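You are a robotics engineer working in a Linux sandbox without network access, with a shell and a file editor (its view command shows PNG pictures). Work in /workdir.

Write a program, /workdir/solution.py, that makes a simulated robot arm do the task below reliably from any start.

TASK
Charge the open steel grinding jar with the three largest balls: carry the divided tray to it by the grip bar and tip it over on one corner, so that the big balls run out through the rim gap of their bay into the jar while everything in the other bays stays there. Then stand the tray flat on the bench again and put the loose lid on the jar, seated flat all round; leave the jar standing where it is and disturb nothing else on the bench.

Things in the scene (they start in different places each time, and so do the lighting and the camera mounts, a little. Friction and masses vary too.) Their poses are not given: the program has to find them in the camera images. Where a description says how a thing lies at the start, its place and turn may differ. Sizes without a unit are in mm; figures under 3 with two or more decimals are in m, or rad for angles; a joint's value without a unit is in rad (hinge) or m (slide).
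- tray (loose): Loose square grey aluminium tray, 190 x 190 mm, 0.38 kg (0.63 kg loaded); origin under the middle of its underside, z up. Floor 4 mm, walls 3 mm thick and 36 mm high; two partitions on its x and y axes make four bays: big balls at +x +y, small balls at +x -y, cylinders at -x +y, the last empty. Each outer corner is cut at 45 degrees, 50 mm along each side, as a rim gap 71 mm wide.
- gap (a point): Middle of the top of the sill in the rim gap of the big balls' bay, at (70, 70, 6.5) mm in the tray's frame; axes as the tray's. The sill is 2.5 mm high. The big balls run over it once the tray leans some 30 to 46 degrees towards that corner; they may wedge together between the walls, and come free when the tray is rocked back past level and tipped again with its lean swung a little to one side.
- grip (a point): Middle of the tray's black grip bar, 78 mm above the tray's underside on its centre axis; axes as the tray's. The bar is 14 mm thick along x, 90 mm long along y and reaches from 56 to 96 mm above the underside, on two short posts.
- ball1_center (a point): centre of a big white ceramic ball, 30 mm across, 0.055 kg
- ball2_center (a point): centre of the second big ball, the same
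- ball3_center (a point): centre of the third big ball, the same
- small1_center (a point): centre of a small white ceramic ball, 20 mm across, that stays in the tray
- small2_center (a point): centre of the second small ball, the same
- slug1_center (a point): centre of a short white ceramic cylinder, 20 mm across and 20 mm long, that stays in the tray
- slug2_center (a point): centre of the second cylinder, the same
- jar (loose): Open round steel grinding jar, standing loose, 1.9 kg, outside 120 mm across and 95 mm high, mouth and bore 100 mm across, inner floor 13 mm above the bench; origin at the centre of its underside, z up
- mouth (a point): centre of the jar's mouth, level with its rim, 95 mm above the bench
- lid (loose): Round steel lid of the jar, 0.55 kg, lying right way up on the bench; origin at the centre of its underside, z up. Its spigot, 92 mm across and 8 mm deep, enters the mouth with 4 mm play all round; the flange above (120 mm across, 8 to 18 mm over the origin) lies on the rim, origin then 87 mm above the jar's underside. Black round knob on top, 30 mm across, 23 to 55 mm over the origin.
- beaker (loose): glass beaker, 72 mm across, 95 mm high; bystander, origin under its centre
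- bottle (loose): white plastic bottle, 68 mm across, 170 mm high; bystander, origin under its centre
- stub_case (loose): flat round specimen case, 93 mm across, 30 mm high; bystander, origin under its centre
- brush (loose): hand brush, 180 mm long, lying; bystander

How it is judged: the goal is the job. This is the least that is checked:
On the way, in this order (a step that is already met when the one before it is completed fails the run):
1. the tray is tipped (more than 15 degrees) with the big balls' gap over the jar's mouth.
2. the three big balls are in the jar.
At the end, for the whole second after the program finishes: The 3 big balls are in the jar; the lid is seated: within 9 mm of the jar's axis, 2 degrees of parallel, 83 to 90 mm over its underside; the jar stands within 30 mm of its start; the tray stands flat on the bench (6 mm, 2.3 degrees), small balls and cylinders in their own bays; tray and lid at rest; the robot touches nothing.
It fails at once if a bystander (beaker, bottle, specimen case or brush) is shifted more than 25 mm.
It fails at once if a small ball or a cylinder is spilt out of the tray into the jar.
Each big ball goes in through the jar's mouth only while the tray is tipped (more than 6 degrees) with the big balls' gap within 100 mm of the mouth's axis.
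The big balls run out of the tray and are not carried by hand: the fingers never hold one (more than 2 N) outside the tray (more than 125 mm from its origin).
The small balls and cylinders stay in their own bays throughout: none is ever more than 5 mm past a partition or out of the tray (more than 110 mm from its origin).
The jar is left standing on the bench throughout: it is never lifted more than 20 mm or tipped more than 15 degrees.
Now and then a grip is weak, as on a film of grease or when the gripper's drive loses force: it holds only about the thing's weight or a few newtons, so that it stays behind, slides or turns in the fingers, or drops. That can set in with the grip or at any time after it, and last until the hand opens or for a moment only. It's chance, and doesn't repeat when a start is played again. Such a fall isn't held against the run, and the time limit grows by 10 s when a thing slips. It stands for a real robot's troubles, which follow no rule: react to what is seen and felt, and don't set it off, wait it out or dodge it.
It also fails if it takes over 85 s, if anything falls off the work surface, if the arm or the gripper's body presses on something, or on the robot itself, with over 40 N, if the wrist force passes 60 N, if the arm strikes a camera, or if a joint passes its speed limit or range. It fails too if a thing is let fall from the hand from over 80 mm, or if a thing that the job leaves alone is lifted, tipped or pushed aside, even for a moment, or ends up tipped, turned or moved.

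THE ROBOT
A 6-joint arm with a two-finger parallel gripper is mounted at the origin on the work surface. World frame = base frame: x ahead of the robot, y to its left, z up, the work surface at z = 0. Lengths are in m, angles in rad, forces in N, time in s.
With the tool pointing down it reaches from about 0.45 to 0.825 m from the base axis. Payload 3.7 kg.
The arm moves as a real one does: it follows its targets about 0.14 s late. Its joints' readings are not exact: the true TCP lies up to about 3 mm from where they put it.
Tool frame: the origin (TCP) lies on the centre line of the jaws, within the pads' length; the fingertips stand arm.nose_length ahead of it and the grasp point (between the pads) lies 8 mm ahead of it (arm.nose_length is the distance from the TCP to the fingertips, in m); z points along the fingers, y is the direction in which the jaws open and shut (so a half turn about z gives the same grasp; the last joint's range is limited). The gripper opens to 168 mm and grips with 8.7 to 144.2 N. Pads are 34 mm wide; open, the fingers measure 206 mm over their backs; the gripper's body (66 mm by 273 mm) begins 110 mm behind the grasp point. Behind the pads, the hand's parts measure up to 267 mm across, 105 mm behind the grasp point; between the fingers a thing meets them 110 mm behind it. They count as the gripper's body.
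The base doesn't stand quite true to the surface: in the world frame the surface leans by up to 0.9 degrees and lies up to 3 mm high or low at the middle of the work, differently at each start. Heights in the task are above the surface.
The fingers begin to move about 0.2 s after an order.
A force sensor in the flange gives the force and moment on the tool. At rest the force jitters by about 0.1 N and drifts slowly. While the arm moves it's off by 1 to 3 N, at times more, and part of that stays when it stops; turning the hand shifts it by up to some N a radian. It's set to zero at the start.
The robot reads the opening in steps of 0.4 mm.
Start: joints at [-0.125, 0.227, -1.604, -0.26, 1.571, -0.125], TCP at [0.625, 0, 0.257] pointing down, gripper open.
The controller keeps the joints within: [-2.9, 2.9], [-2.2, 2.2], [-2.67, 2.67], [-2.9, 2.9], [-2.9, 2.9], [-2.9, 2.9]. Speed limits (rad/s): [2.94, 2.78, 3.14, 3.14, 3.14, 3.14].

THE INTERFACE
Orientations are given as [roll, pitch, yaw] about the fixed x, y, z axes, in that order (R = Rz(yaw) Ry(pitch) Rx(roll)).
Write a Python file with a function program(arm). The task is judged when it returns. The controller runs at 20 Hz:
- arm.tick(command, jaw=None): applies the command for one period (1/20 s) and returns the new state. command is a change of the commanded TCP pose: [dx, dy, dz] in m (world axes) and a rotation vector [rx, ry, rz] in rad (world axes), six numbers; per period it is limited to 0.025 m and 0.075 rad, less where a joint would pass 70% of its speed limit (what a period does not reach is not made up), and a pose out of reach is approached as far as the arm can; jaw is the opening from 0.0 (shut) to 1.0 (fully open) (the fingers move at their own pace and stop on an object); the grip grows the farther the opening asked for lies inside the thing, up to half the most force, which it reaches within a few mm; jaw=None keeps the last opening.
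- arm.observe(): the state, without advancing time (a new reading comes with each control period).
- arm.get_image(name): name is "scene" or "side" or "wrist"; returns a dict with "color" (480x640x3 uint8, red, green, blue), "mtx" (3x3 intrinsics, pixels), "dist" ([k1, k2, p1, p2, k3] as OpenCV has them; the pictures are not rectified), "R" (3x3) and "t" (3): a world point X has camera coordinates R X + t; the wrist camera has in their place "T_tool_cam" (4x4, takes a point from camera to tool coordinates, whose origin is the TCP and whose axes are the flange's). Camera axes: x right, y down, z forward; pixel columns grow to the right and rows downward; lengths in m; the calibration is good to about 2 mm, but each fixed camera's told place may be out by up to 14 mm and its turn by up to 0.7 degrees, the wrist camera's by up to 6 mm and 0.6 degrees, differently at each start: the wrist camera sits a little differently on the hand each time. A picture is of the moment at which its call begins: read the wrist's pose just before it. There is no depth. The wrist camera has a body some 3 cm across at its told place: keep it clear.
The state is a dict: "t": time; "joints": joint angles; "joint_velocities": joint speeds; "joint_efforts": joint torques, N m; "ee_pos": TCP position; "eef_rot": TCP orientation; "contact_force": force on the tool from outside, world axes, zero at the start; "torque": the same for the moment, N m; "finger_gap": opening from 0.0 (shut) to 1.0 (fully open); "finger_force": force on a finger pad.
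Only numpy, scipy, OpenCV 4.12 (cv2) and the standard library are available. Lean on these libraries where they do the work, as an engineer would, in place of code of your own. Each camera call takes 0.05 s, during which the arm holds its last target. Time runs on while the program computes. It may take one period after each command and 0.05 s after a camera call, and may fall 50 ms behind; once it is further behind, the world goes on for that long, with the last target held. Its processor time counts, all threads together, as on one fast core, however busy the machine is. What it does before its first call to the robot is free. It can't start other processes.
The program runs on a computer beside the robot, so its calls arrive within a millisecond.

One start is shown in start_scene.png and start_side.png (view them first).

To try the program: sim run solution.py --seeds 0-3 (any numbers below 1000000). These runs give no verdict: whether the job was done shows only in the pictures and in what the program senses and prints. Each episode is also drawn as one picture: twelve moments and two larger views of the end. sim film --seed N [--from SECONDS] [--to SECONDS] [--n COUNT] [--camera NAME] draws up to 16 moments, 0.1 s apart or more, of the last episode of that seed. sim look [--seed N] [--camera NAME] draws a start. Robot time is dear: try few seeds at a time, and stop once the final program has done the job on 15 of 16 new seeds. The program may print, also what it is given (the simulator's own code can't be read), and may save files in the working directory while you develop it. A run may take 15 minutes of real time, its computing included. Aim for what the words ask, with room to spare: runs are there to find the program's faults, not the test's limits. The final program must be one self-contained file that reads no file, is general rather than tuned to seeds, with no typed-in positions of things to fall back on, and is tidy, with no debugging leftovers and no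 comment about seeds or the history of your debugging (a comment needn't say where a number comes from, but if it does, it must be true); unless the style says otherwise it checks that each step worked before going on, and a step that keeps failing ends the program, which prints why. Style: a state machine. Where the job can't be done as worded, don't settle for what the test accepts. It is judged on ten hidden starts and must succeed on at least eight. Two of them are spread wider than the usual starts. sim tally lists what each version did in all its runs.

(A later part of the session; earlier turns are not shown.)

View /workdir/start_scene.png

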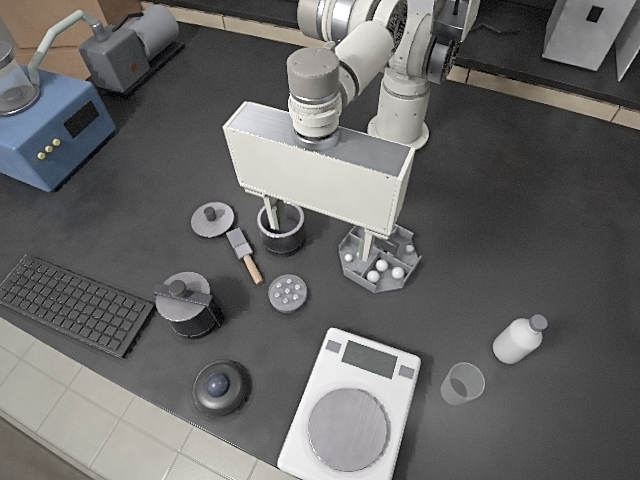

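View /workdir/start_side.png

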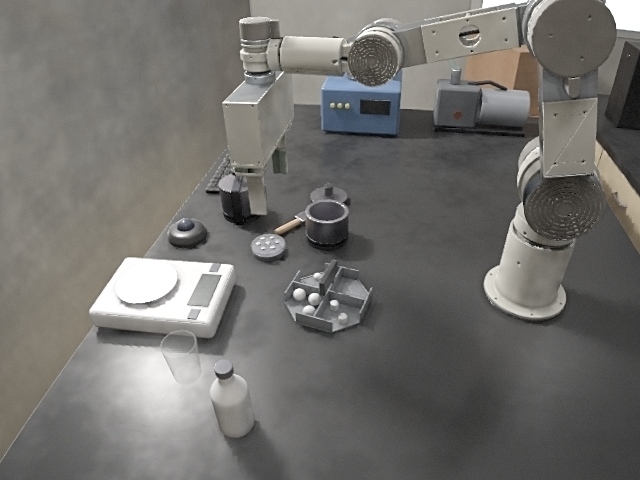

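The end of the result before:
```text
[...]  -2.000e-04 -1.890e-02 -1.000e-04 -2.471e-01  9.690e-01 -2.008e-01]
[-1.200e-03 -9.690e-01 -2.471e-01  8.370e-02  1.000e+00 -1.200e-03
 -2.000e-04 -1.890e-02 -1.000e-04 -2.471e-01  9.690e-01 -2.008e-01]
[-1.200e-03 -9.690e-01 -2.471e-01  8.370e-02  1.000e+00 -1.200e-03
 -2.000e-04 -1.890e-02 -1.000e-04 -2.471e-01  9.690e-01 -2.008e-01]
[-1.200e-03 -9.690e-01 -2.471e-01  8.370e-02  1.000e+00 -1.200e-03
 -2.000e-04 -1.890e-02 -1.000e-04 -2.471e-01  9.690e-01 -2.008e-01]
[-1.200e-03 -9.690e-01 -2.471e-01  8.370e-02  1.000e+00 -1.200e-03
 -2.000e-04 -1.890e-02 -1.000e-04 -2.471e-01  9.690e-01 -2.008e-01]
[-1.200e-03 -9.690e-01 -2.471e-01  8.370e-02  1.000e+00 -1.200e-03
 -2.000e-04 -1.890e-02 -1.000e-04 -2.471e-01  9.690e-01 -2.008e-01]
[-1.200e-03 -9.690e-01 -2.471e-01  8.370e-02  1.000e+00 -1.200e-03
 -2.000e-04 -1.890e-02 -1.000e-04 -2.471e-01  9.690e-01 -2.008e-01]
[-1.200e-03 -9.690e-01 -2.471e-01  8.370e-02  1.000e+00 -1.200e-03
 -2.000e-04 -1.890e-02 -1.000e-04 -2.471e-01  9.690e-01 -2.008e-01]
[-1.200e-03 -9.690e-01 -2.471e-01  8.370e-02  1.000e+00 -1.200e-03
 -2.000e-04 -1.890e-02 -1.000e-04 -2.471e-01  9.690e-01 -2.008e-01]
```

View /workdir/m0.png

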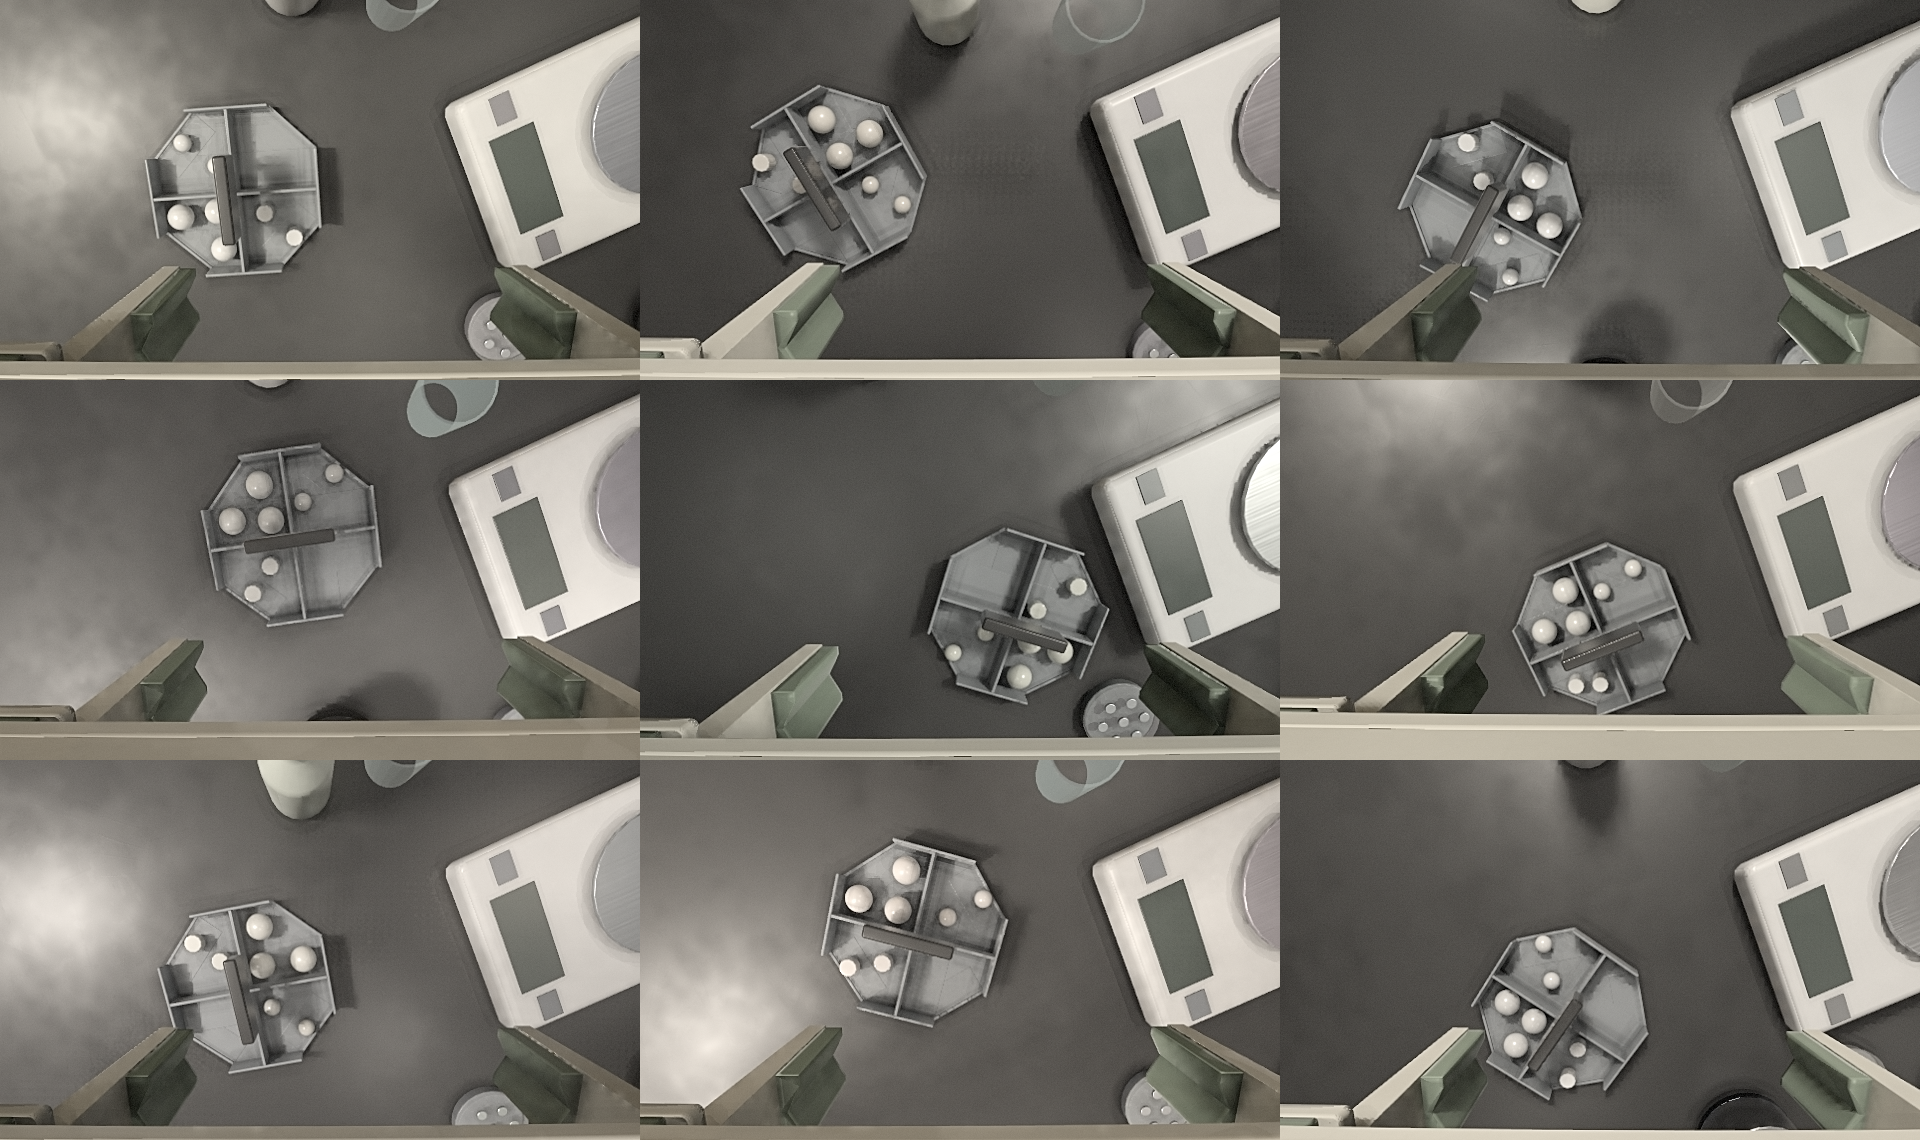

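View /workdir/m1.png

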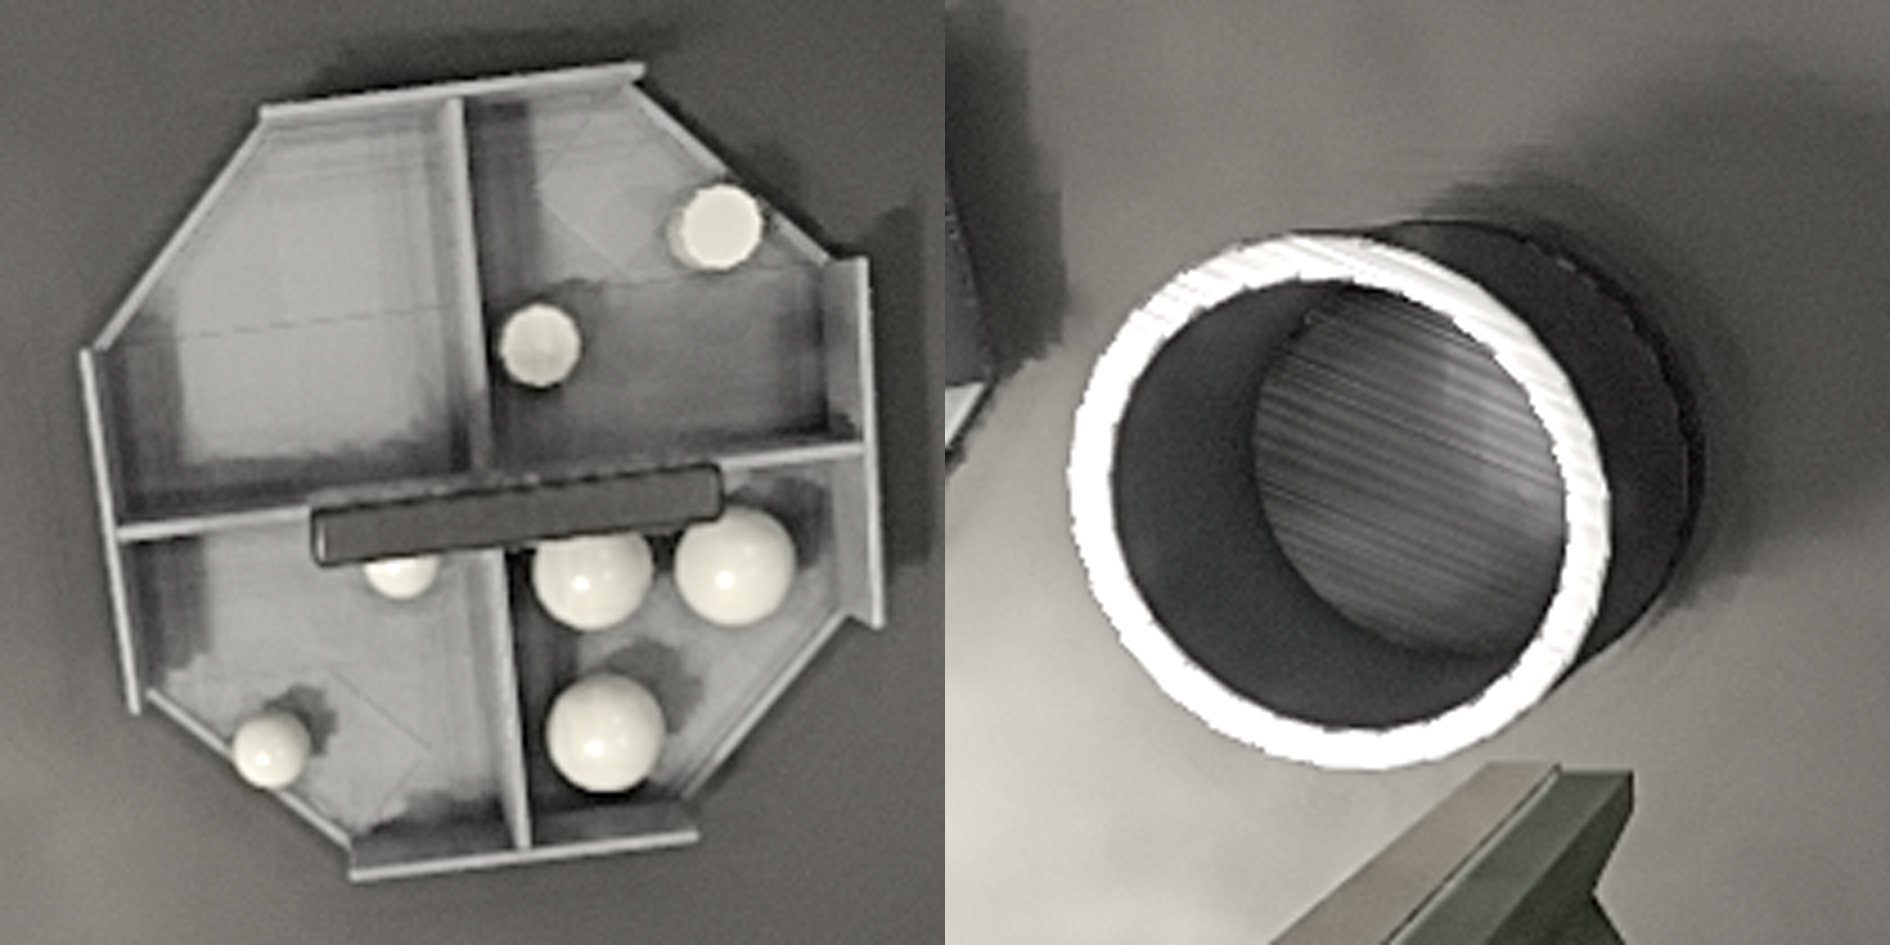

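```bash
cd /workdir; cat > dev/p1_head.py <<'E'
"""Charge the grinding jar with the tray's three big balls, then put its lid on.

The job is a state machine (class Job). Everything is located with the wrist
camera by fitting edge models; the camera's mounting error is estimated on the
way from views of the same things at different turns of the hand. What the hand
carries is measured in the hand, and is watched there for slips.
Units: m, rad, N, s. A pose is a 4x4 matrix.
"""
from collections import namedtuple

import cv2
import numpy as np
from scipy.ndimage import gaussian_filter1d
from scipy.optimize import least_squares
from scipy.spatial.transform import Rotation

cv2.setNumThreads(1)
DEG = np.pi / 180
UP = np.array([0.0, 0.0, 1.0])

# Sizes of the things.
WALL_TOP = 0.036
BAR_TOP = 0.096
GAP = np.array([0.070, 0.070, 0.0065])
TRAY_OUTLINE = np.array([(sx * x, sy * y, 0.0) for sx in (1, -1) for sy in (1, -1)
                         for x, y in ((0.095, 0.045), (0.045, 0.095))])
BALL_RADIUS = 0.015
JAR_RIM = 0.095
LID_SEAT = 0.087
FLANGE_TOP = 0.018
KNOB_TOP = 0.055
JAW_SPAN = 0.168


# ---------------------------------------------------------------- geometry

def pose(position=(0, 0, 0), rotvec=(0, 0, 0)):
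    T = np.eye(4)
    T[:3, :3] = cv2.Rodrigues(np.array(rotvec, float))[0]
    T[:3, 3] = position
    return T


def upright(position, yaw=0.0):
    return pose(position, yaw * UP)


def pointing_down(position, yaw):
    return upright(position, yaw) @ np.diag([1.0, -1.0, -1.0, 1.0])


def apply(T, points):
    return points @ T[:3, :3].T + T[:3, 3]


def rotvec_of(R):
    return Rotation.from_matrix(R[:3, :3]).as_rotvec()


def yaw_of(T):
    return np.arctan2(T[1, 0], T[0, 0])


def bearing(vector):
    return np.arctan2(vector[1], vector[0])


def heading(angle):
    return np.array([np.cos(angle), np.sin(angle), 0.0])


def wrap(angle):
    return (angle + np.pi) % (2 * np.pi) - np.pi


def unit(vectors):
    return vectors / np.linalg.norm(vectors, axis=-1, keepdims=True)


def difference(A, B):
    """Distance and angle between two poses."""
    return np.linalg.norm(A[:3, 3] - B[:3, 3]), np.linalg.norm(rotvec_of(A[:3, :3].T @ B[:3, :3]))


E
cat > dev/p2_vision.py <<'E'
# ------------------------------------------------------------------ vision

# An edge model is a set of points with tangents. Each point looks, across its
# tangent, like a thin bright line, a step up to the left or a step either way.
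RIDGE, BRIGHT_LEFT, STEP = range(3)
Model = namedtuple("Model", "points tangents kinds")
Match = namedtuple("Match", "picture points pixels normals")
Fit = namedtuple("Fit", "pose quality match")


def line(start, end, kind):
    start, end = np.array(start), np.array(end)
    n = int(np.linalg.norm(end - start) / 0.004)
    return Model(np.linspace(start, end, n), np.tile(unit(end - start), (n, 1)), np.full(n, kind))


def circle(radius, height, kind, sense=1):
    a = np.arange(0, 2 * np.pi, 0.003 / radius)
    return Model(np.c_[radius * np.cos(a), radius * np.sin(a), np.full_like(a, height)],
                 sense * np.c_[-np.sin(a), np.cos(a), 0 * a], np.full(len(a), kind))


def join(models):
    return Model(*map(np.concatenate, zip(*models)))


def four_times(model):
    turns = [upright((0, 0, 0), k * np.pi / 2) for k in range(4)]
    return join([Model(apply(T, model.points), apply(T, model.tangents), model.kinds) for T in turns])


TRAY_WALLS = four_times(join([line((0.0935, -0.042, WALL_TOP), (0.0935, 0.042, WALL_TOP), RIDGE),
                              line((0.020, 0, WALL_TOP), (0.088, 0, WALL_TOP), RIDGE)]))
TRAY = join([TRAY_WALLS, four_times(line((0.087, 0.051, GAP[2]), (0.051, 0.087, GAP[2]), RIDGE))])
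JAR = join([circle(0.060, JAR_RIM, BRIGHT_LEFT), circle(0.050, JAR_RIM, BRIGHT_LEFT, -1)])
LID = circle(0.060, FLANGE_TOP, STEP)
MODELS = {"tray": TRAY, "jar": JAR, "lid": LID}


class Picture:
    """An undistorted wrist picture in log brightness, with the hand's pose."""

    def __init__(self, image, hand, opening, mount):
        self.K, self.told, self.hand, self.mount = image["mtx"], image["T_tool_cam"], hand, mount
        grey = cv2.undistort(cv2.cvtColor(image["color"], cv2.COLOR_RGB2GRAY), self.K, image["dist"])
        self.light = np.log(grey.astype(np.float32) + 20)
        self.clear = np.zeros(grey.shape, np.float32)
        self.clear[6:-6, 6:-6] = 1
        y = opening / 2
        boxes = [((-0.1, 0.038), (-0.15, 0.15), (-0.12, -0.098))]
        boxes += [((-0.021, 0.021), (s * (y - 0.006), s * (y + 0.024)), (-0.1, 0.022)) for s in (1, -1)]
        for box in boxes:
            corners = apply(hand, np.stack(np.meshgrid(*box), -1).reshape(-1, 3))
            cv2.fillConvexPoly(self.clear, cv2.convexHull(self.project(corners).astype(np.int32)), 0)

    def camera(self, mount=None):
        """The camera's pose; mount is the correction to its told place and turn."""
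        mount = self.mount if mount is None else mount
        return self.hand @ self.told @ pose(mount[:3], mount[3:])

    def project(self, points, mount=None):
        C = self.camera(mount)
        rays = ((points - C[:3, 3]) @ C[:3, :3]) @ self.K.T
        return rays[..., :2] / np.maximum(rays[..., 2:], 0.02)

    @staticmethod
    def sample(layer, pixels):
        return cv2.remap(layer, pixels.astype(np.float32), None, cv2.INTER_LINEAR)

    def plan_view(self, height, centre, half_cells, cell):
        """The picture laid on a level plane (columns along x, rows along y)."""
        steps = np.arange(-half_cells, half_cells + 1) * cell
        grid = np.stack(np.broadcast_arrays(centre[0] + steps, centre[1] + steps[:, None], height), -1)
        pixels = self.project(grid)
        clear = cv2.erode((self.sample(self.clear, pixels) > 0.99).astype(np.float32), np.ones((5, 5)))
        return self.sample(cv2.GaussianBlur(self.light, (0, 0), 0.7), pixels), clear, grid

    def match(self, model, T, reach):
        """Look for each visible model point up to reach pixels across its edge."""
        points = apply(T, model.points)
        pixels = self.project(points)
        along = unit(self.project(points + 0.001 * model.tangents @ T[:3, :3].T) - pixels)
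        normals = np.c_[along[:, 1], -along[:, 0]]
        offsets = np.arange(-reach - 4, reach + 4.1, 0.5)
        strips = pixels[:, None] + offsets[:, None] * normals[:, None]
        profiles = sum(self.sample(self.light, strips + s * along[:, None]) for s in (-1.5, 0, 1.5)) / 3
        slope = 6 * gaussian_filter1d(profiles, 2.0, order=1)
        width = max(2.2, 0.003 * self.K[0, 0] / np.linalg.norm(self.camera()[:3, 3] - T[:3, 3]) * 0.8)
        ridge = -3 * width ** 2 * gaussian_filter1d(profiles, width, order=2)
        response = np.choose(model.kinds[:, None], [ridge, slope, np.abs(slope)])[:, 8:-8]
        offsets = offsets[8:-8]
        best = np.argmax(response * (1 - 0.5 * (offsets / reach) ** 2), 1).clip(1, len(offsets) - 2)
        before, peak, after = (response[np.arange(len(best)), best + k] for k in (-1, 0, 1))
        shift = offsets[best] + (0.25 * (after - before) / np.maximum(2 * peak - before - after, 1e-6)).clip(-0.5, 0.5)
        visible = self.sample(self.clear, pixels[:, None])[:, 0] > 0.99
        found = visible & (peak > 0.05)
        quality = np.sum(found & (np.abs(shift) < 1.3)) / max(visible.sum(), 0.5 * len(points))
        return Match(self, model.points[found], (pixels + shift[:, None] * normals)[found], normals[found]), quality

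    def fit(self, model, T, spread, reaches=(8, 4, 3)):
        """Refine the pose T. spread: how far it may be out along and about its own axes (0: held)."""
        spread = np.array(spread, float)
        free = spread > 0

        def moved(x):
            step = np.zeros(6)
            step[free] = x * spread[free]
            return T @ pose(step[:3], step[3:])

        x = np.zeros(free.sum())
        for reach in reaches:
            match, _ = self.match(model, moved(x), reach)
            if len(match.points) < 20:
                return Fit(T, 0.0, match)
            x = least_squares(lambda x: np.r_[misfit(match, moved(x), reach / 4), x], x,
                              method="lm", ftol=1e-3, xtol=1e-3).x
        match, quality = self.match(model, moved(x), 3)
        return Fit(moved(x), quality, match)

    def balls(self, centres):
        """Scores (0 to 1) and places of the three best big balls among the candidate centres."""
        rays = unit(centres - self.camera()[:3, 3])
        u = unit(np.cross(rays, self.camera()[:3, 1]))
        a = np.linspace(0, 2 * np.pi, 24, endpoint=False)[:, None]
        spokes = BALL_RADIUS * (np.cos(a) * u[:, None] + np.sin(a) * np.cross(rays, u)[:, None])
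        inner, outer = (self.project(centres[:, None] + k * spokes) for k in (0.86, 1.14))
        light = cv2.GaussianBlur(self.light, (0, 0), 0.8)
        contrast = self.sample(light, inner) - self.sample(light, outer)
        scores = np.mean((contrast / 0.15).clip(-1, 1) * self.sample(self.clear, inner), 1)
        found = []
        for _ in range(3):
            best = np.argmax(scores)
            found.append((scores[best], centres[best]))
            scores = np.where(np.linalg.norm(centres - centres[best], axis=1) < 1.6 * BALL_RADIUS, 0, scores)
        return found

    def balls_in_bay(self, tray):
        x, y = np.meshgrid(*2 * [np.arange(0.015, 0.083, 0.002)])
        inside = x + y < 0.142
        return self.balls(apply(tray, np.c_[x[inside], y[inside], np.full(inside.sum(), 0.004 + BALL_RADIUS)]))

    def balls_in_jar(self, jar):
        x, y = np.meshgrid(*2 * [np.arange(-0.038, 0.0381, 0.0015)])
        inside = np.hypot(x, y) < 0.038
        return self.balls(apply(jar, np.c_[x[inside], y[inside], np.full(inside.sum(), 0.013 + BALL_RADIUS)]))


def misfit(match, T, scale, mount=None):
    """Pixel errors across the edges, with those beyond scale flattened (Cauchy loss)."""
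    errors = np.sum((match.picture.project(apply(T, match.points), mount) - match.pixels) * match.normals, 1)
    return np.sign(errors) * scale * np.sqrt(np.log1p((errors / scale) ** 2))


def search(picture, name, base_height=0.0):
    """Likeliest places of a thing anywhere in the picture, by correlating edge directions."""
    model = TRAY_WALLS if name == "tray" else MODELS[name]
    cell, half = 0.0025, 42
    camera = picture.camera()[:3, 3]
    light, clear, grid = picture.plan_view(base_height + model.points[0, 2], camera, int(0.85 * camera[2] / cell), cell)
    light = cv2.GaussianBlur(light, (0, 0), 0.7)
    if name == "tray":
        xx, yy, xy = (cv2.Sobel(light, -1, *order, scale=0.25) for order in ((2, 0), (0, 2), (1, 1)))
        field = (yy - xx - 2j * xy) * (xx + yy < 0)
    else:
        field = cv2.Sobel(light, -1, 1, 0, scale=0.125) + 1j * cv2.Sobel(light, -1, 0, 1, scale=0.125)
        if name == "lid":
            field = field ** 2 / (np.abs(field) + 1e-6)
    field = field / (np.abs(field) + 0.02) * clear
    parts = [cv2.GaussianBlur(np.float32(part), (0, 0), 0.8) for part in (field.real, field.imag)]
    scores, yaws = np.full(light.shape, -1.0), np.zeros(light.shape)
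    for yaw in np.arange(0, 90, 3) * DEG if name == "tray" else [0.0]:
        turn = upright((0, 0, 0), yaw)
        columns, rows = np.rint(apply(turn, model.points)[:, :2] / cell + half).astype(int).T
        normals = 1j * (apply(turn, model.tangents)[:, :2] @ [1, 1j])
        kernel = np.zeros((2 * half + 1,) * 2, complex)
        np.add.at(kernel, (rows, columns), normals ** (1 if name == "jar" else 2) / len(rows))
        score = sum(cv2.filter2D(part, -1, np.float32(k), borderType=cv2.BORDER_CONSTANT)
                    for part, k in zip(parts, (kernel.real, kernel.imag)))
        yaws[score > scores] = yaw
        scores = np.maximum(scores, score)
    scores[np.hypot(grid[..., 0], grid[..., 1]) > 0.86] = -1
    places = []
    for _ in range(3):
        row, column = np.unravel_index(np.argmax(scores), scores.shape)
        places.append(upright((*grid[row, column, :2], base_height), yaws[row, column]))
        cv2.circle(scores, (int(column), int(row)), 12, -1.0, -1)
    return places


def darkness(picture, T, inside, around):
    """How much darker the picture is at the points inside than at those around."""
    inner, outer = (picture.sample(picture.light, picture.project(apply(T, p))[None]) for p in (inside, around))
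    return np.median(outer) - np.median(inner)


def has_knob(picture, lid):
    return darkness(picture, lid, circle(0.010, KNOB_TOP, STEP).points, circle(0.048, FLANGE_TOP, STEP).points)


def tray_turns(picture, tray):
    """The four poses that the tray's walls allow, each with its evidence from bar and big balls."""
    turns = []
    for k in range(4):
        T = tray @ upright((0, 0, 0), k * np.pi / 2)
        bar = line((0, -0.042, BAR_TOP), (0, 0.042, BAR_TOP), STEP).points
        dark = darkness(picture, T, bar, bar[:, [1, 0, 2]])
        turns.append((T, dark, sum(score ** 2 for score, _ in picture.balls_in_bay(T))))
    return turns


E
cat > dev/t1.py <<'E'
exec(open('dev/p1_head.py').read()+open('dev/p2_vision.py').read())
import pickle,glob,time
np.set_printoptions(precision=4,suppress=True,linewidth=200)
def hand(s):
    T=np.eye(4);T[:3,:3]=Rotation.from_euler('xyz',s['eef_rot']).as_matrix();T[:3,3]=s['ee_pos'];return T
out=[]
for f in sorted(glob.glob('data/s_*')):
    d=pickle.load(open(f,'rb'));print(f)
    for i in (1,4,5):
        _,s,im=d[i]; p=Picture(im,hand(s),s['finger_gap']*.168,np.zeros(6))
        vis=cv2.undistort(im['color'],im['mtx'],im['dist'])[...,::-1].copy(); vis[p.clear<1]//=2
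        for name in MODELS:
            t=time.process_time();c=search(p,name);t1=time.process_time()
            F=[p.fit(MODELS[name],T,[.01,.01,.006,0,0,.05*(name=='tray')]) for T in c];t2=time.process_time()
            b=max(F,key=lambda f:f.quality)
            ex=''
            if name=='lid': ex=np.round([has_knob(p,f.pose) for f in F],2)
            if name=='tray' and b.quality>.4: ex=np.round([x[1:] for x in tray_turns(p,b.pose)],2).T.tolist()
            print(' ',i,name,np.round([f.quality for f in F],2),b.pose[:3,3],round(yaw_of(b.pose)/DEG,1),ex,'%.2f %.2f'%(t1-t,t2-t1))
            if b.quality>.4:
                for u in p.project(apply(b.pose,MODELS[name].points)): cv2.circle(vis,tuple(np.rint(u).astype(int)),1,(0,0,255),-1)
        out.append(vis[:380])
cv2.imwrite('m0.png',np.vstack([np.hstack(out[i:i+3]) for i in range(0,12,3)]))
E
python3 dev/t1.py
```

View /workdir/m0.png

```text
data/s_0.pkl
  1 tray [0.98 0.51 0.29] [0.4504 0.27   0.0003] 72.2 [[0.10000000149011612, -0.10000000149011612, 0.10000000149011612, -0.10000000149011612], [0.6700000166893005, 0.23000000417232513, 1.2599999904632568, 0.8199999928474426]] 0.81 0.03
  1 jar [1.   0.42 0.25] [ 0.5421 -0.1429 -0.0099] 0.0  0.05 0.03
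  1 lid [0.65 0.64 0.32] [ 0.5428 -0.1599  0.013 ] 0.0 [-0.25 -0.14 -0.42] 0.04 0.03
  4 tray [0.92 0.47 0.25] [0.4491 0.2615 0.0007] 72.4 [[-0.0, 0.0, -0.0, 0.0], [0.9100000262260437, 2.2699999809265137, 1.090000033378601, 0.6899999976158142]] 0.27 0.03
  4 jar [0.22 0.21 0.16] [0.4922 0.2541 0.0064] 0.0  0.02 0.03
  4 lid [0.46 0.36 0.27] [ 0.4736  0.2241 -0.0012] 0.0 [-0.12  0.14  0.65] 0.02 0.03
  5 tray [0.15 0.15 0.18] [ 0.6757 -0.0752 -0.002 ] 27.8  0.27 0.04
  5 jar [1.   0.22 0.29] [ 0.544  -0.1401 -0.0072] 0.0  0.02 0.03
  5 lid [1.   1.   0.47] [ 0.5325 -0.1335 -0.0083] 0.0 [-0.24  0.56 -0.11] 0.02 0.02
data/s_102105658.pkl
  1 tray [0.96 0.54 0.19] [ 0.408   0.2943 -0.0007] 6.9 [[0.3700000047683716, -0.3700000047683716, 0.3700000047683716, -0.3700000047683716], [2.200000047683716, 0.2800000011920929, 0.0, 1.0]] 0.81 0.03
  1 jar [1.   0.29 0.29] [ 0.5002 -0.0813 -0.0084] 0.0  0.05 0.03
  1 lid [1.   0.62 0.71] [ 0.539  -0.2728 -0.0063] 0.0 [ 0.59 -0.32  0.24] 0.05 0.02
  4 tray [0.97 0.38 0.4 ] [ 0.4085  0.2904 -0.0014] 7.0 [[-0.07000000029802322, 0.07000000029802322, -0.07000000029802322, 0.07000000029802322], [3.0, 1.1100000143051147, 0.5600000023841858, 0.9300000071525574]] 0.27 0.03
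  4 jar [0.19 0.25 0.19] [0.4083 0.2822 0.009 ] 0.0  0.02 0.03
  4 lid [0.44 0.36 0.37] [ 0.4174  0.3377 -0.021 ] 0.0 [-0.12 -0.01 -0.28] 0.02 0.02
  5 tray [0.2  0.21 0.23] [ 0.4706 -0.1374 -0.0087] 19.3  0.28 0.03
  5 jar [0.98 0.12 0.28] [ 0.501  -0.079  -0.0058] 0.0  0.02 0.03
  5 lid [1.   1.   0.67] [ 0.5399 -0.2716 -0.0062] 0.0 [ 0.57  0.42 -0.24] 0.02 0.02
data/s_102650939.pkl
  1 tray [0.95 0.25 0.24] [ 0.4101  0.2518 -0.0025] 38.6 [[-0.3199999928474426, 0.3199999928474426, -0.3199999928474426, 0.3199999928474426], [1.1799999475479126, 0.0, 0.7699999809265137, 3.0]] 0.75 0.03
  1 jar [1.  0.3 0.2] [ 0.4403 -0.0345 -0.0028] 0.0  0.04 0.03
  1 lid [0.66 0.66 0.41] [ 0.4282 -0.0343  0.0194] 0.0 [ 0.08 -0.16 -0.5 ] 0.04 0.03
  4 tray [0.97 0.38 0.35] [ 0.4117  0.2493 -0.0005] 38.4 [[-0.4699999988079071, 0.4699999988079071, -0.4699999988079071, 0.4699999988079071], [1.1100000143051147, 0.5799999833106995, 0.75, 3.0]] 0.26 0.03
  4 jar [0.18 0.24 0.24] [0.7446 0.1736 0.006 ] 0.0  0.02 0.03
  4 lid [0.49 0.4  0.37] [ 0.4175  0.2063 -0.0091] 0.0 [-0.14  0.17  0.13] 0.02 0.03
  5 tray [0.28 0.36 0.22] [0.8005 0.1466 0.0003] 2.6  0.26 0.03
  5 jar [0.61 0.32 0.31] [ 0.4416 -0.0303 -0.0045] 0.0  0.02 0.03
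  5 lid [1.   0.36 0.58] [ 0.4014 -0.4422  0.0033] 0.0 [ 0.31 -0.07 -0.06] 0.02 0.02
data/s_105758978.pkl
  1 tray [0.96 0.38 0.28] [ 0.5222  0.2753 -0.0045] 76.4 [[0.03999999910593033, -0.03999999910593033, 0.03999999910593033, -0.03999999910593033], [1.600000023841858, 0.8999999761581421, 0.4399999976158142, 0.9200000166893005]] 0.79 0.03
  1 jar [1.   0.28 0.24] [ 0.4709 -0.0044 -0.0067] 0.0  0.04 0.03
  1 lid [0.65 0.51 0.45] [ 0.465  -0.0051  0.0168] 0.0 [-0.22 -0.36  0.13] 0.05 0.03
  4 tray [0.93 0.38 0.3 ] [ 0.5241  0.2735 -0.004 ] 76.7 [[0.029999999329447746, -0.029999999329447746, 0.029999999329447746, -0.029999999329447746], [3.0, 0.8299999833106995, 0.5299999713897705, 0.6800000071525574]] 0.27 0.03
  4 jar [0.3  0.25 0.23] [0.5575 0.2684 0.0145] 0.0  0.02 0.03
  4 lid [0.25 0.48 0.31] [0.557  0.2509 0.0069] 0.0 [-0.03 -0.03  0.56] 0.02 0.02
  5 tray [0.22 0.36 0.18] [ 0.7856  0.1517 -0.0088] 2.2  0.27 0.03
  5 jar [0.19 0.47 0.27] [ 0.4712 -0.0026 -0.0054] 0.0  0.02 0.03
  5 lid [1.   0.37 0.5 ] [ 0.4256 -0.4482 -0.0016] 0.0 [ 0.45 -0.06 -0.39] 0.02 0.02
data/s_108255818.pkl
  1 tray [1.   0.47 0.32] [0.5772 0.1566 0.0021] 51.3 [[-0.029999999329447746, 0.029999999329447746, -0.029999999329447746, 0.029999999329447746], [0.75, 0.949999988079071, 3.0, 0.8999999761581421]] 0.80 0.03
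  1 jar [1.   0.26 0.29] [ 0.6101 -0.1672 -0.0053] 0.0  0.05 0.03
  1 lid [0.57 1.   0.63] [ 0.4463 -0.375  -0.0035] 0.0 [-0.03  0.55  0.02] 0.04 0.02
  4 tray [0.93 0.44 0.49] [0.5808 0.1528 0.0046] 51.4 [[0.38999998569488525, -0.38999998569488525, 0.38999998569488525, -0.38999998569488525], [0.6600000262260437, 0.9599999785423279, 1.7300000190734863, 0.8799999952316284]] 0.27 0.03
  4 jar [0.27 0.23 0.19] [ 0.6184  0.1743 -0.0077] 0.0  0.02 0.03
  4 lid [0.52 0.44 0.34] [0.6329 0.1571 0.0156] 0.0 [-0.65 -0.37  0.  ] 0.02 0.02
  5 tray [0.18 0.84 0.26] [0.5774 0.157  0.0053] 51.0 [[-0.10999999940395355, 0.10999999940395355, -0.10999999940395355, 0.10999999940395355], [0.6700000166893005, 0.38999998569488525, 2.569999933242798, 1.3300000429153442]] 0.27 0.03
  5 jar [1.   0.29 0.16] [ 0.6103 -0.1639 -0.0046] 0.0  0.02 0.03
  5 lid [1.   1.   0.49] [ 0.6114 -0.1616 -0.0051] 0.0 [-0.47  0.56 -0.05] 0.02 0.02
data/s_91963500.pkl
  1 tray [0.93 0.54 0.32] [ 0.5155  0.1552 -0.0025] 1.0 [[0.33000001311302185, -0.33000001311302185, 0.33000001311302185, -0.33000001311302185], [1.1299999952316284, 2.190000057220459, 0.800000011920929, 1.0700000524520874]] 0.77 0.03
  1 jar [1.   0.29 0.15] [ 0.6273 -0.2311 -0.0134] 0.0  0.04 0.03
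  1 lid [0.63 0.71 1.  ] [ 0.5154 -0.4446 -0.0078] 0.0 [-0.01 -0.07  5.19] 0.04 0.02
  4 tray [0.95 0.3  0.27] [ 0.5144  0.1593 -0.002 ] 1.1 [[-0.09000000357627869, 0.09000000357627869, -0.09000000357627869, 0.09000000357627869], [0.8700000047683716, 3.0, 0.7400000095367432, 0.9700000286102295]] 0.25 0.03
  4 jar [0.21 0.14 0.19] [0.748  0.1777 0.0062] 0.0  0.02 0.03
  4 lid [0.54 0.44 0.3 ] [ 0.5325  0.1976 -0.0074] 0.0 [ 0.02 -0.14  0.65] 0.02 0.02
  5 tray [0.19 0.36 0.3 ] [ 0.7129  0.1402 -0.0041] 3.1  0.26 0.03
  5 jar [1.   0.19 0.21] [ 0.6268 -0.2296 -0.0124] 0.0  0.02 0.03
  5 lid [1.   1.   0.48] [ 0.6311 -0.2401 -0.0146] 0.0 [-0.21  0.58 -0.41] 0.02 0.02
data/s_92562962.pkl
  1 tray [0.96 0.43 0.34] [ 0.4461  0.2251 -0.0005] 78.8 [[-0.019999999552965164, 0.019999999552965164, -0.019999999552965164, 0.019999999552965164], [0.6499999761581421, 0.6000000238418579, 1.1699999570846558, 2.559999942779541]] 0.80 0.03
  1 jar [1.   0.27 0.34] [ 0.4401 -0.1444 -0.0016] 0.0  0.04 0.03
  1 lid [0.63 1.   0.51] [ 0.452  -0.3927  0.0019] 0.0 [ 0.26  0.48 -0.18] 0.04 0.02
  4 tray [0.93 0.42 0.36] [0.446  0.2174 0.0011] 79.0 [[-0.029999999329447746, 0.029999999329447746, -0.029999999329447746, 0.029999999329447746], [0.9300000071525574, 0.4399999976158142, 0.9200000166893005, 2.990000009536743]] 0.27 0.03
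  4 jar [0.25 0.23 0.15] [0.475  0.2553 0.0027] 0.0  0.02 0.03
  4 lid [0.42 0.43 0.25] [0.4781 0.1927 0.0068] 0.0 [ 0.12  0.1  -0.05] 0.02 0.02
  5 tray [0.2  0.13 0.12] [ 0.5361 -0.4009  0.003 ] 31.4  0.26 0.03
  5 jar [1.   0.19 0.28] [ 0.4414 -0.1422 -0.0039] 0.0  0.02 0.04
  5 lid [1.   0.54 0.64] [ 0.4538 -0.3922 -0.0003] 0.0 [ 0.48 -0.08 -0.26] 0.02 0.02
data/s_95705170.pkl
  1 tray [0.92 0.38 0.27] [0.4944 0.2654 0.0068] 53.7 [[0.4399999976158142, -0.4399999976158142, 0.4399999976158142, -0.4399999976158142], [1.809999942779541, 0.8299999833106995, 0.5, 0.7400000095367432]] 0.77 0.03
  1 jar [1.   0.46 0.45] [ 0.5189 -0.1944  0.0004] 0.0  0.04 0.02
  1 lid [0.63 0.71 0.42] [ 0.5182 -0.1943 -0.0116] 0.0 [ 0.35 -0.25 -0.07] 0.04 0.02
  4 tray [0.92 0.41 0.32] [0.4982 0.2631 0.0071] 53.9 [[-0.009999999776482582, 0.009999999776482582, -0.009999999776482582, 0.009999999776482582], [3.0, 0.8299999833106995, 0.5799999833106995, 0.8199999928474426]] 0.26 0.02
  4 jar [0.16 0.23 0.22] [0.7459 0.1746 0.0077] 0.0  0.02 0.03
  4 lid [0.47 0.52 0.41] [0.5199 0.2275 0.0016] 0.0 [ 0.16 -0.24 -0.06] 0.02 0.03
  5 tray [0.14 0.14 0.17] [ 0.5847 -0.2326  0.0028] 16.4  0.28 0.03
  5 jar [1.   0.27 0.25] [ 0.5185 -0.1921  0.0014] 0.0  0.02 0.03
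  5 lid [1.   1.   0.44] [ 0.502  -0.1954  0.001 ] 0.0 [-0.16  0.55  0.  ] 0.02 0.03
data/s_97899822.pkl
  1 tray [0.98 0.52 0.51] [ 0.4618  0.1754 -0.0022] 34.2 [[0.25, -0.25, 0.25, -0.25], [1.2000000476837158, 1.0399999618530273, 0.8799999952316284, 0.699999988079071]] 0.83 0.02
  1 jar [1.   0.29 0.32] [ 0.6208 -0.0639 -0.0078] 0.0  0.04 0.03
  1 lid [0.62 0.49 0.94] [ 0.4945 -0.457  -0.0034] 0.0 [-0.21  0.11  5.15] 0.05 0.02
  4 tray [0.88 0.35 0.31] [ 0.467   0.1723 -0.0005] 34.1 [[-0.5400000214576721, 0.5400000214576721, -0.5400000214576721, 0.5400000214576721], [0.9200000166893005, 2.7100000381469727, 0.699999988079071, 0.7400000095367432]] 0.25 0.03
  4 jar [0.14 0.24 0.27] [0.5027 0.1752 0.0104] 0.0  0.02 0.02
  4 lid [0.51 0.31 0.34] [0.4616 0.2156 0.0016] 0.0 [ 0.1   0.67 -0.08] 0.02 0.03
  5 tray [0.22 0.14 0.17] [ 0.7011 -0.0427  0.0089] 48.2  0.27 0.03
  5 jar [1.   0.18 0.17] [ 0.6209 -0.0587 -0.0085] 0.0  0.02 0.03
  5 lid [1.   1.   0.57] [ 0.6241 -0.0365 -0.0105] 0.0 [-0.12  0.64 -0.34] 0.02 0.02
```

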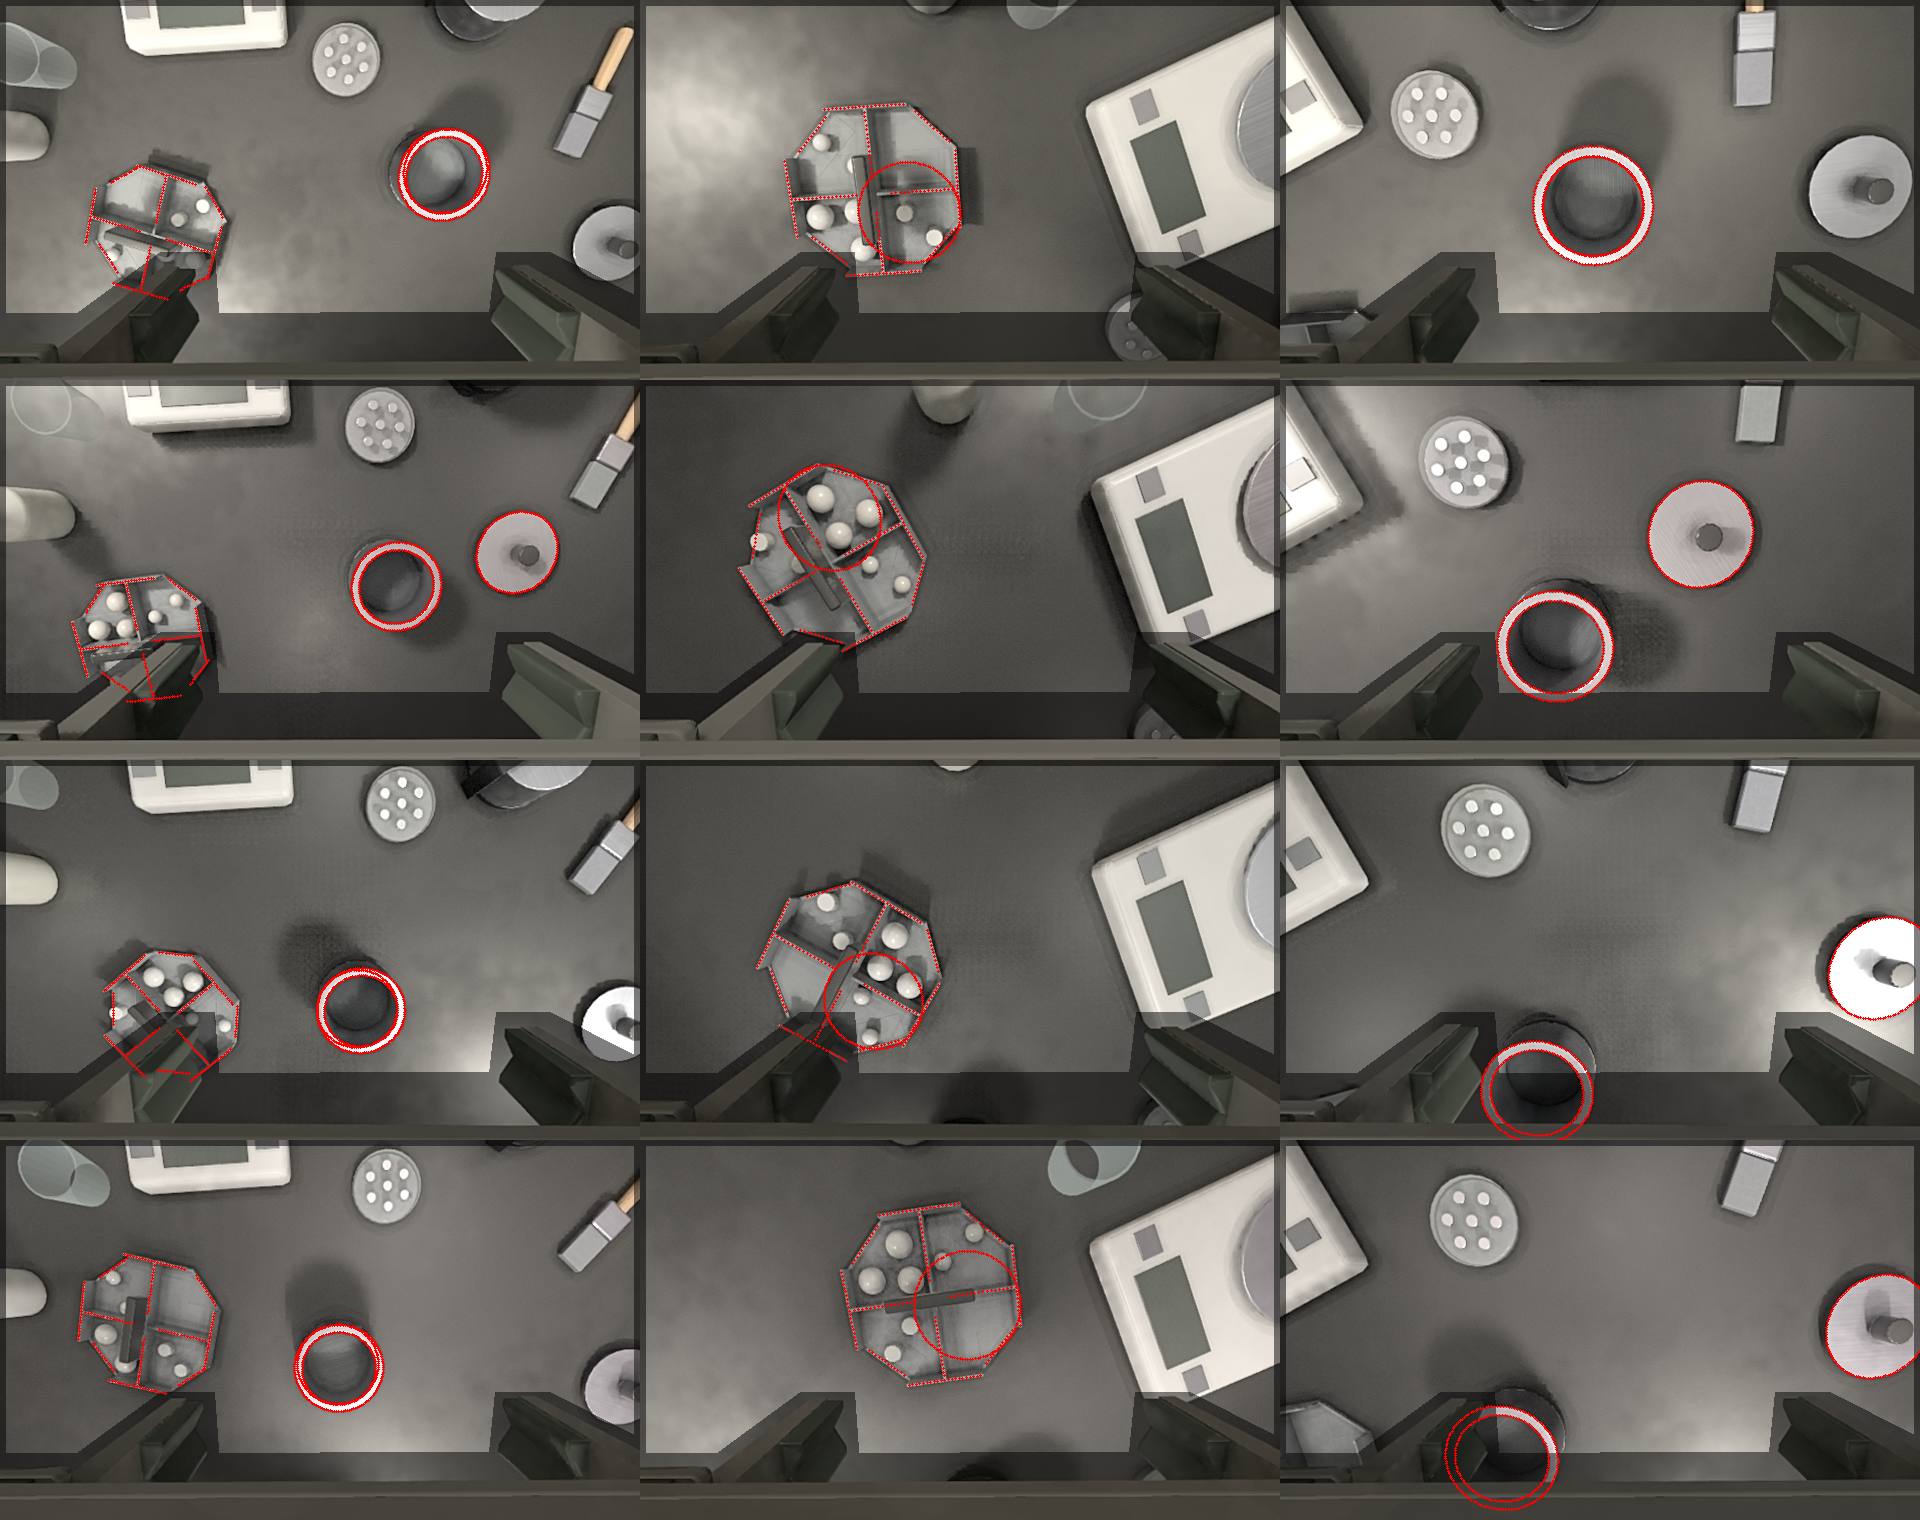

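```bash
cd /workdir; python3 - <<'E'
s=open('dev/p2_vision.py').read()
s=s[:s.index('def darkness')]
s=s.replace("((-0.1, 0.038), (-0.15, 0.15), (-0.12, -0.098))","((-0.1, 0.035), (-0.15, 0.15), (-0.12, -0.101))")
s=s.replace("""        slope = 6 *""","""        profiles = np.exp(profiles - profiles.mean(1, keepdims=True))
        slope = 6 *""")
s=s.replace("def search(picture, name, base_height=0.0):","def search(picture, name, known=()):").replace("base_height + ","").replace("base_height","0.0")
s=s.replace('''anywhere in the picture, by correlating edge directions."""''','''in the picture, clear of the known ones, by correlating edge directions."""''')
s=s.replace("""    places = []
""","""    for T in known:
        scores[np.linalg.norm(grid[..., :2] - T[:2, 3], axis=-1) < 0.1] = -1
    places = []
""")
s+='''def calibrate(sightings, mount):
    """Fit the camera's mounting error and the things' poses to all sightings together.

    sightings: for each thing that stood still, its fits in several pictures."""
    def unpack(x):
        return x[:6], [fits[-1].pose @ upright(step[:3], step[3])
                       for fits, step in zip(sightings, x[6:].reshape(-1, 4))]

    def residuals(x):
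        mount, poses = unpack(x)
        seen = [misfit(fit.match, T, 2.0, mount) * 4 / np.sqrt(len(fit.match.points))
                for fits, T in zip(sightings, poses) for fit in fits]
        return np.concatenate(seen + [mount[:3] / 0.003, mount[3:] / 0.005, x[9::4],
                                      [T[2, 3] / 0.005 for T in poses]])

    start = np.r_[mount, np.zeros(4 * len(sightings))]
    return unpack(least_squares(residuals, start, method="lm", ftol=1e-4, x_scale=0.003).x)


'''
open('dev/p2_vision.py','w').write(s)
E
cat > dev/t2.py <<'E'
exec(open('dev/p1_head.py').read()+open('dev/p2_vision.py').read())
import pickle,glob,time
np.set_printoptions(precision=1,suppress=True,linewidth=200)
def hand(s):
    T=np.eye(4);T[:3,:3]=Rotation.from_euler('xyz',s['eef_rot']).as_matrix();T[:3,3]=s['ee_pos'];return T
for f in sorted(glob.glob('data/s_*')):
    d=pickle.load(open(f,'rb'));print(f)
    P=[Picture(d[i][2],hand(d[i][1]),.168,np.zeros(6)) for i in (1,0,4,5)]
    S={};kn=[]
    for name in ('jar','tray','lid'):
        sp=[.01,.01,.006,0,0,.05*(name=='tray')]
        p=P[3 if name=='lid' else 0]
        b=max([p.fit(MODELS[name],T,sp) for T in search(p,name,kn)],key=lambda f:f.quality);kn.append(b.pose)
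        S[name]=[x for x in [p.fit(MODELS[name],b.pose,sp,(12,6,3)) for p in P] if x.quality>.75]
    t=time.process_time();m,T=calibrate(list(S.values()),np.zeros(6));t=time.process_time()-t
    print(' mount',m[:3]*1e3,m[3:]/DEG,'t %.2f'%t)
    for (n,F),Tn in zip(S.items(),T):
        o=[]
        for x in F:
            x.match.picture.mount=m
            g=x.match.picture.fit(MODELS[n],Tn,[.01,.01,.02,0,0,0]);o.append((g.pose[:3,3]-Tn[:3,3])*1e3)
            if n=='jar':
                e=misfit(g.match,Tn,9,m);r=np.hypot(*g.match.points[:,:2].T)>.055;o.append(np.array([e[r].mean(),e[~r].mean()]))
        print('  ',n,Tn[:3,3]*1e3,*o)
E
python3 dev/t2.py
```

```text
data/s_0.pkl
 mount [ 2.7 -2.3 -1. ] [0.2 0.3 0.2] t 0.03
   jar [ 546.5 -146.3   -1.7] [-0.6 -2.3 -8.2] [-1.  -0.1] [-1.   0.5 -6.2] [-1.3  0. ]
   tray [455.1 263.7   0.1] [-0.2  1.1 -2.2] [ 0.  -0.1 -0.2]
   lid [ 434.7 -435.     0.4] [-1.2 -3.3 -4.2] [-2.1 -3.2 -6.1]
data/s_102105658.pkl
 mount [ 0.7 -1.4 -1.7] [0.1 0.1 0.1] t 0.04
   jar [503.7 -82.4  -1.4] [-1.  -1.2 -6.5] [-0.8 -0. ] [-1.3  1.2 -5.1] [-1.1 -0.2]
   tray [411.2 292.4  -1.1] [-0.3  0.5 -0.9] [-0.  -0.  -0.2]
   lid [ 541.9 -273.7   -1. ] [-0.5 -2.6 -5.6] [-0.7 -1.  -5.1]
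data/s_102650939.pkl
 mount [ 0.7 -0.7 -0.2] [ 0.2 -0.  -0. ] t 0.03
   jar [443.6 -34.7  -0. ] [-1.  -0.4 -3.7] [-0.5 -0.1]
   tray [412.7 251.   -1.1] [-0.4  0.8 -2.4] [0.1 0.  0.2]
   lid [ 402.4 -444.5    1.1] [0.2 0.3 0.6]
data/s_105758978.pkl
 mount [ 0.  -0.3 -1.1] [ 0.1 -0.   0.1] t 0.04
   jar [474.1  -4.   -0. ] [-1.4 -0.3 -6.5] [-0.8 -0. ]
   tray [524.7 275.2  -3.3] [-0.1  0.5 -1.1] [ 0.  -0.1 -0.1]
   lid [ 427.3 -448.     0.5] [-0.  -0.8 -0.7] [-1.1 -1.6 -2.9]
data/s_108255818.pkl
 mount [ 1.1 -0.4  0.5] [ 0.4 -0.1  0.3] t 0.05
   jar [ 613.5 -166.3   -1.3] [ 0.2 -2.1 -5.6] [-0.8 -0.1] [-0.8 -2.3 -4.8] [-1.  -0.4] [-0.3  0.3 -4.9] [-1.1 -0.2]
   tray [582.8 156.1   2.1] [ 0.1 -0.  -1.1] [ 0.5 -0.   0.5] [-0.3 -0.2 -0.1] [-0.5 -0.8  1.2]
   lid [ 451.  -371.4    0.5] [-2.4 -6.1 -9.7] [-2.8 -3.6 -8.9]
data/s_91963500.pkl
 mount [ 0.1  4.9 -1.6] [ 0.1 -0.1 -0. ] t 0.04
   jar [ 624.  -227.2   -4.8] [ 0.5 -3.5 -7.4] [-0.9  0. ] [-0.8 -2.9 -4.2] [-1.2 -0.5] [ 0.  -0.5 -5.6] [-1.3 -0. ]
   tray [512.6 156.6  -0.5] [-0.1 -0.3  0.4] [ 0.3 -0.1  0.5] [-0.1  0.   0.2]
   lid [ 513.  -440.2   -2.5] [-1.2 -7.3 -9.4] [ -1.9  -6.2 -11.3]
data/s_92562962.pkl
 mount [ 3.3 -2.9 -0. ] [0.2 0.1 0. ] t 0.04
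   jar [ 445.5 -147.8    0.1] [-0.9 -1.1 -3.6] [-0.5 -0.1] [-1.8  0.3 -4.7] [-1.  -0.2]
   tray [451.2 220.1  -0.3] [-0.3  0.8 -2.1] [ 0.  -0.1 -0.1]
   lid [ 457.1 -396.6    2. ] [-0.5 -1.6 -2.3] [-1.2 -1.7 -3.9]
data/s_95705170.pkl
 mount [-0.9 -1.8  2. ] [ 0.2 -0.   0.1] t 0.04
   jar [ 521.9 -191.9    1.1] [-0.4 -1.6 -4. ] [-0.6 -0.1] [-0.7 -0.1 -3. ] [-0.9 -0.3]
   tray [498.2 266.5   3.9] [ 0.2  0.2 -0. ] [-0.  -0.1  0.3]
   lid [ 430.6 -417.9    1.5] [0.1 0.2 0.7] [-0.7 -0.9 -1.9]
data/s_97899822.pkl
 mount [ 0.4 -2.9 -2.2] [ 0.2 -0.2 -0.1] t 0.04
   jar [625.8 -60.5  -2.3] [ 0.3 -1.2 -5. ] [-0.6  0.1] [-0.9 -0.9 -5.3] [-1.3 -0.2] [-0.1  1.5 -4.5] [-1.1 -0.1]
   tray [467.1 177.7  -0.2] [-0.   0.3 -0.8] [-0.  -0.2 -0.2]
   lid [ 500.7 -451.7   -1.4] [-1.3 -6.4 -7.9] [-2.  -5.2 -9.2]
```

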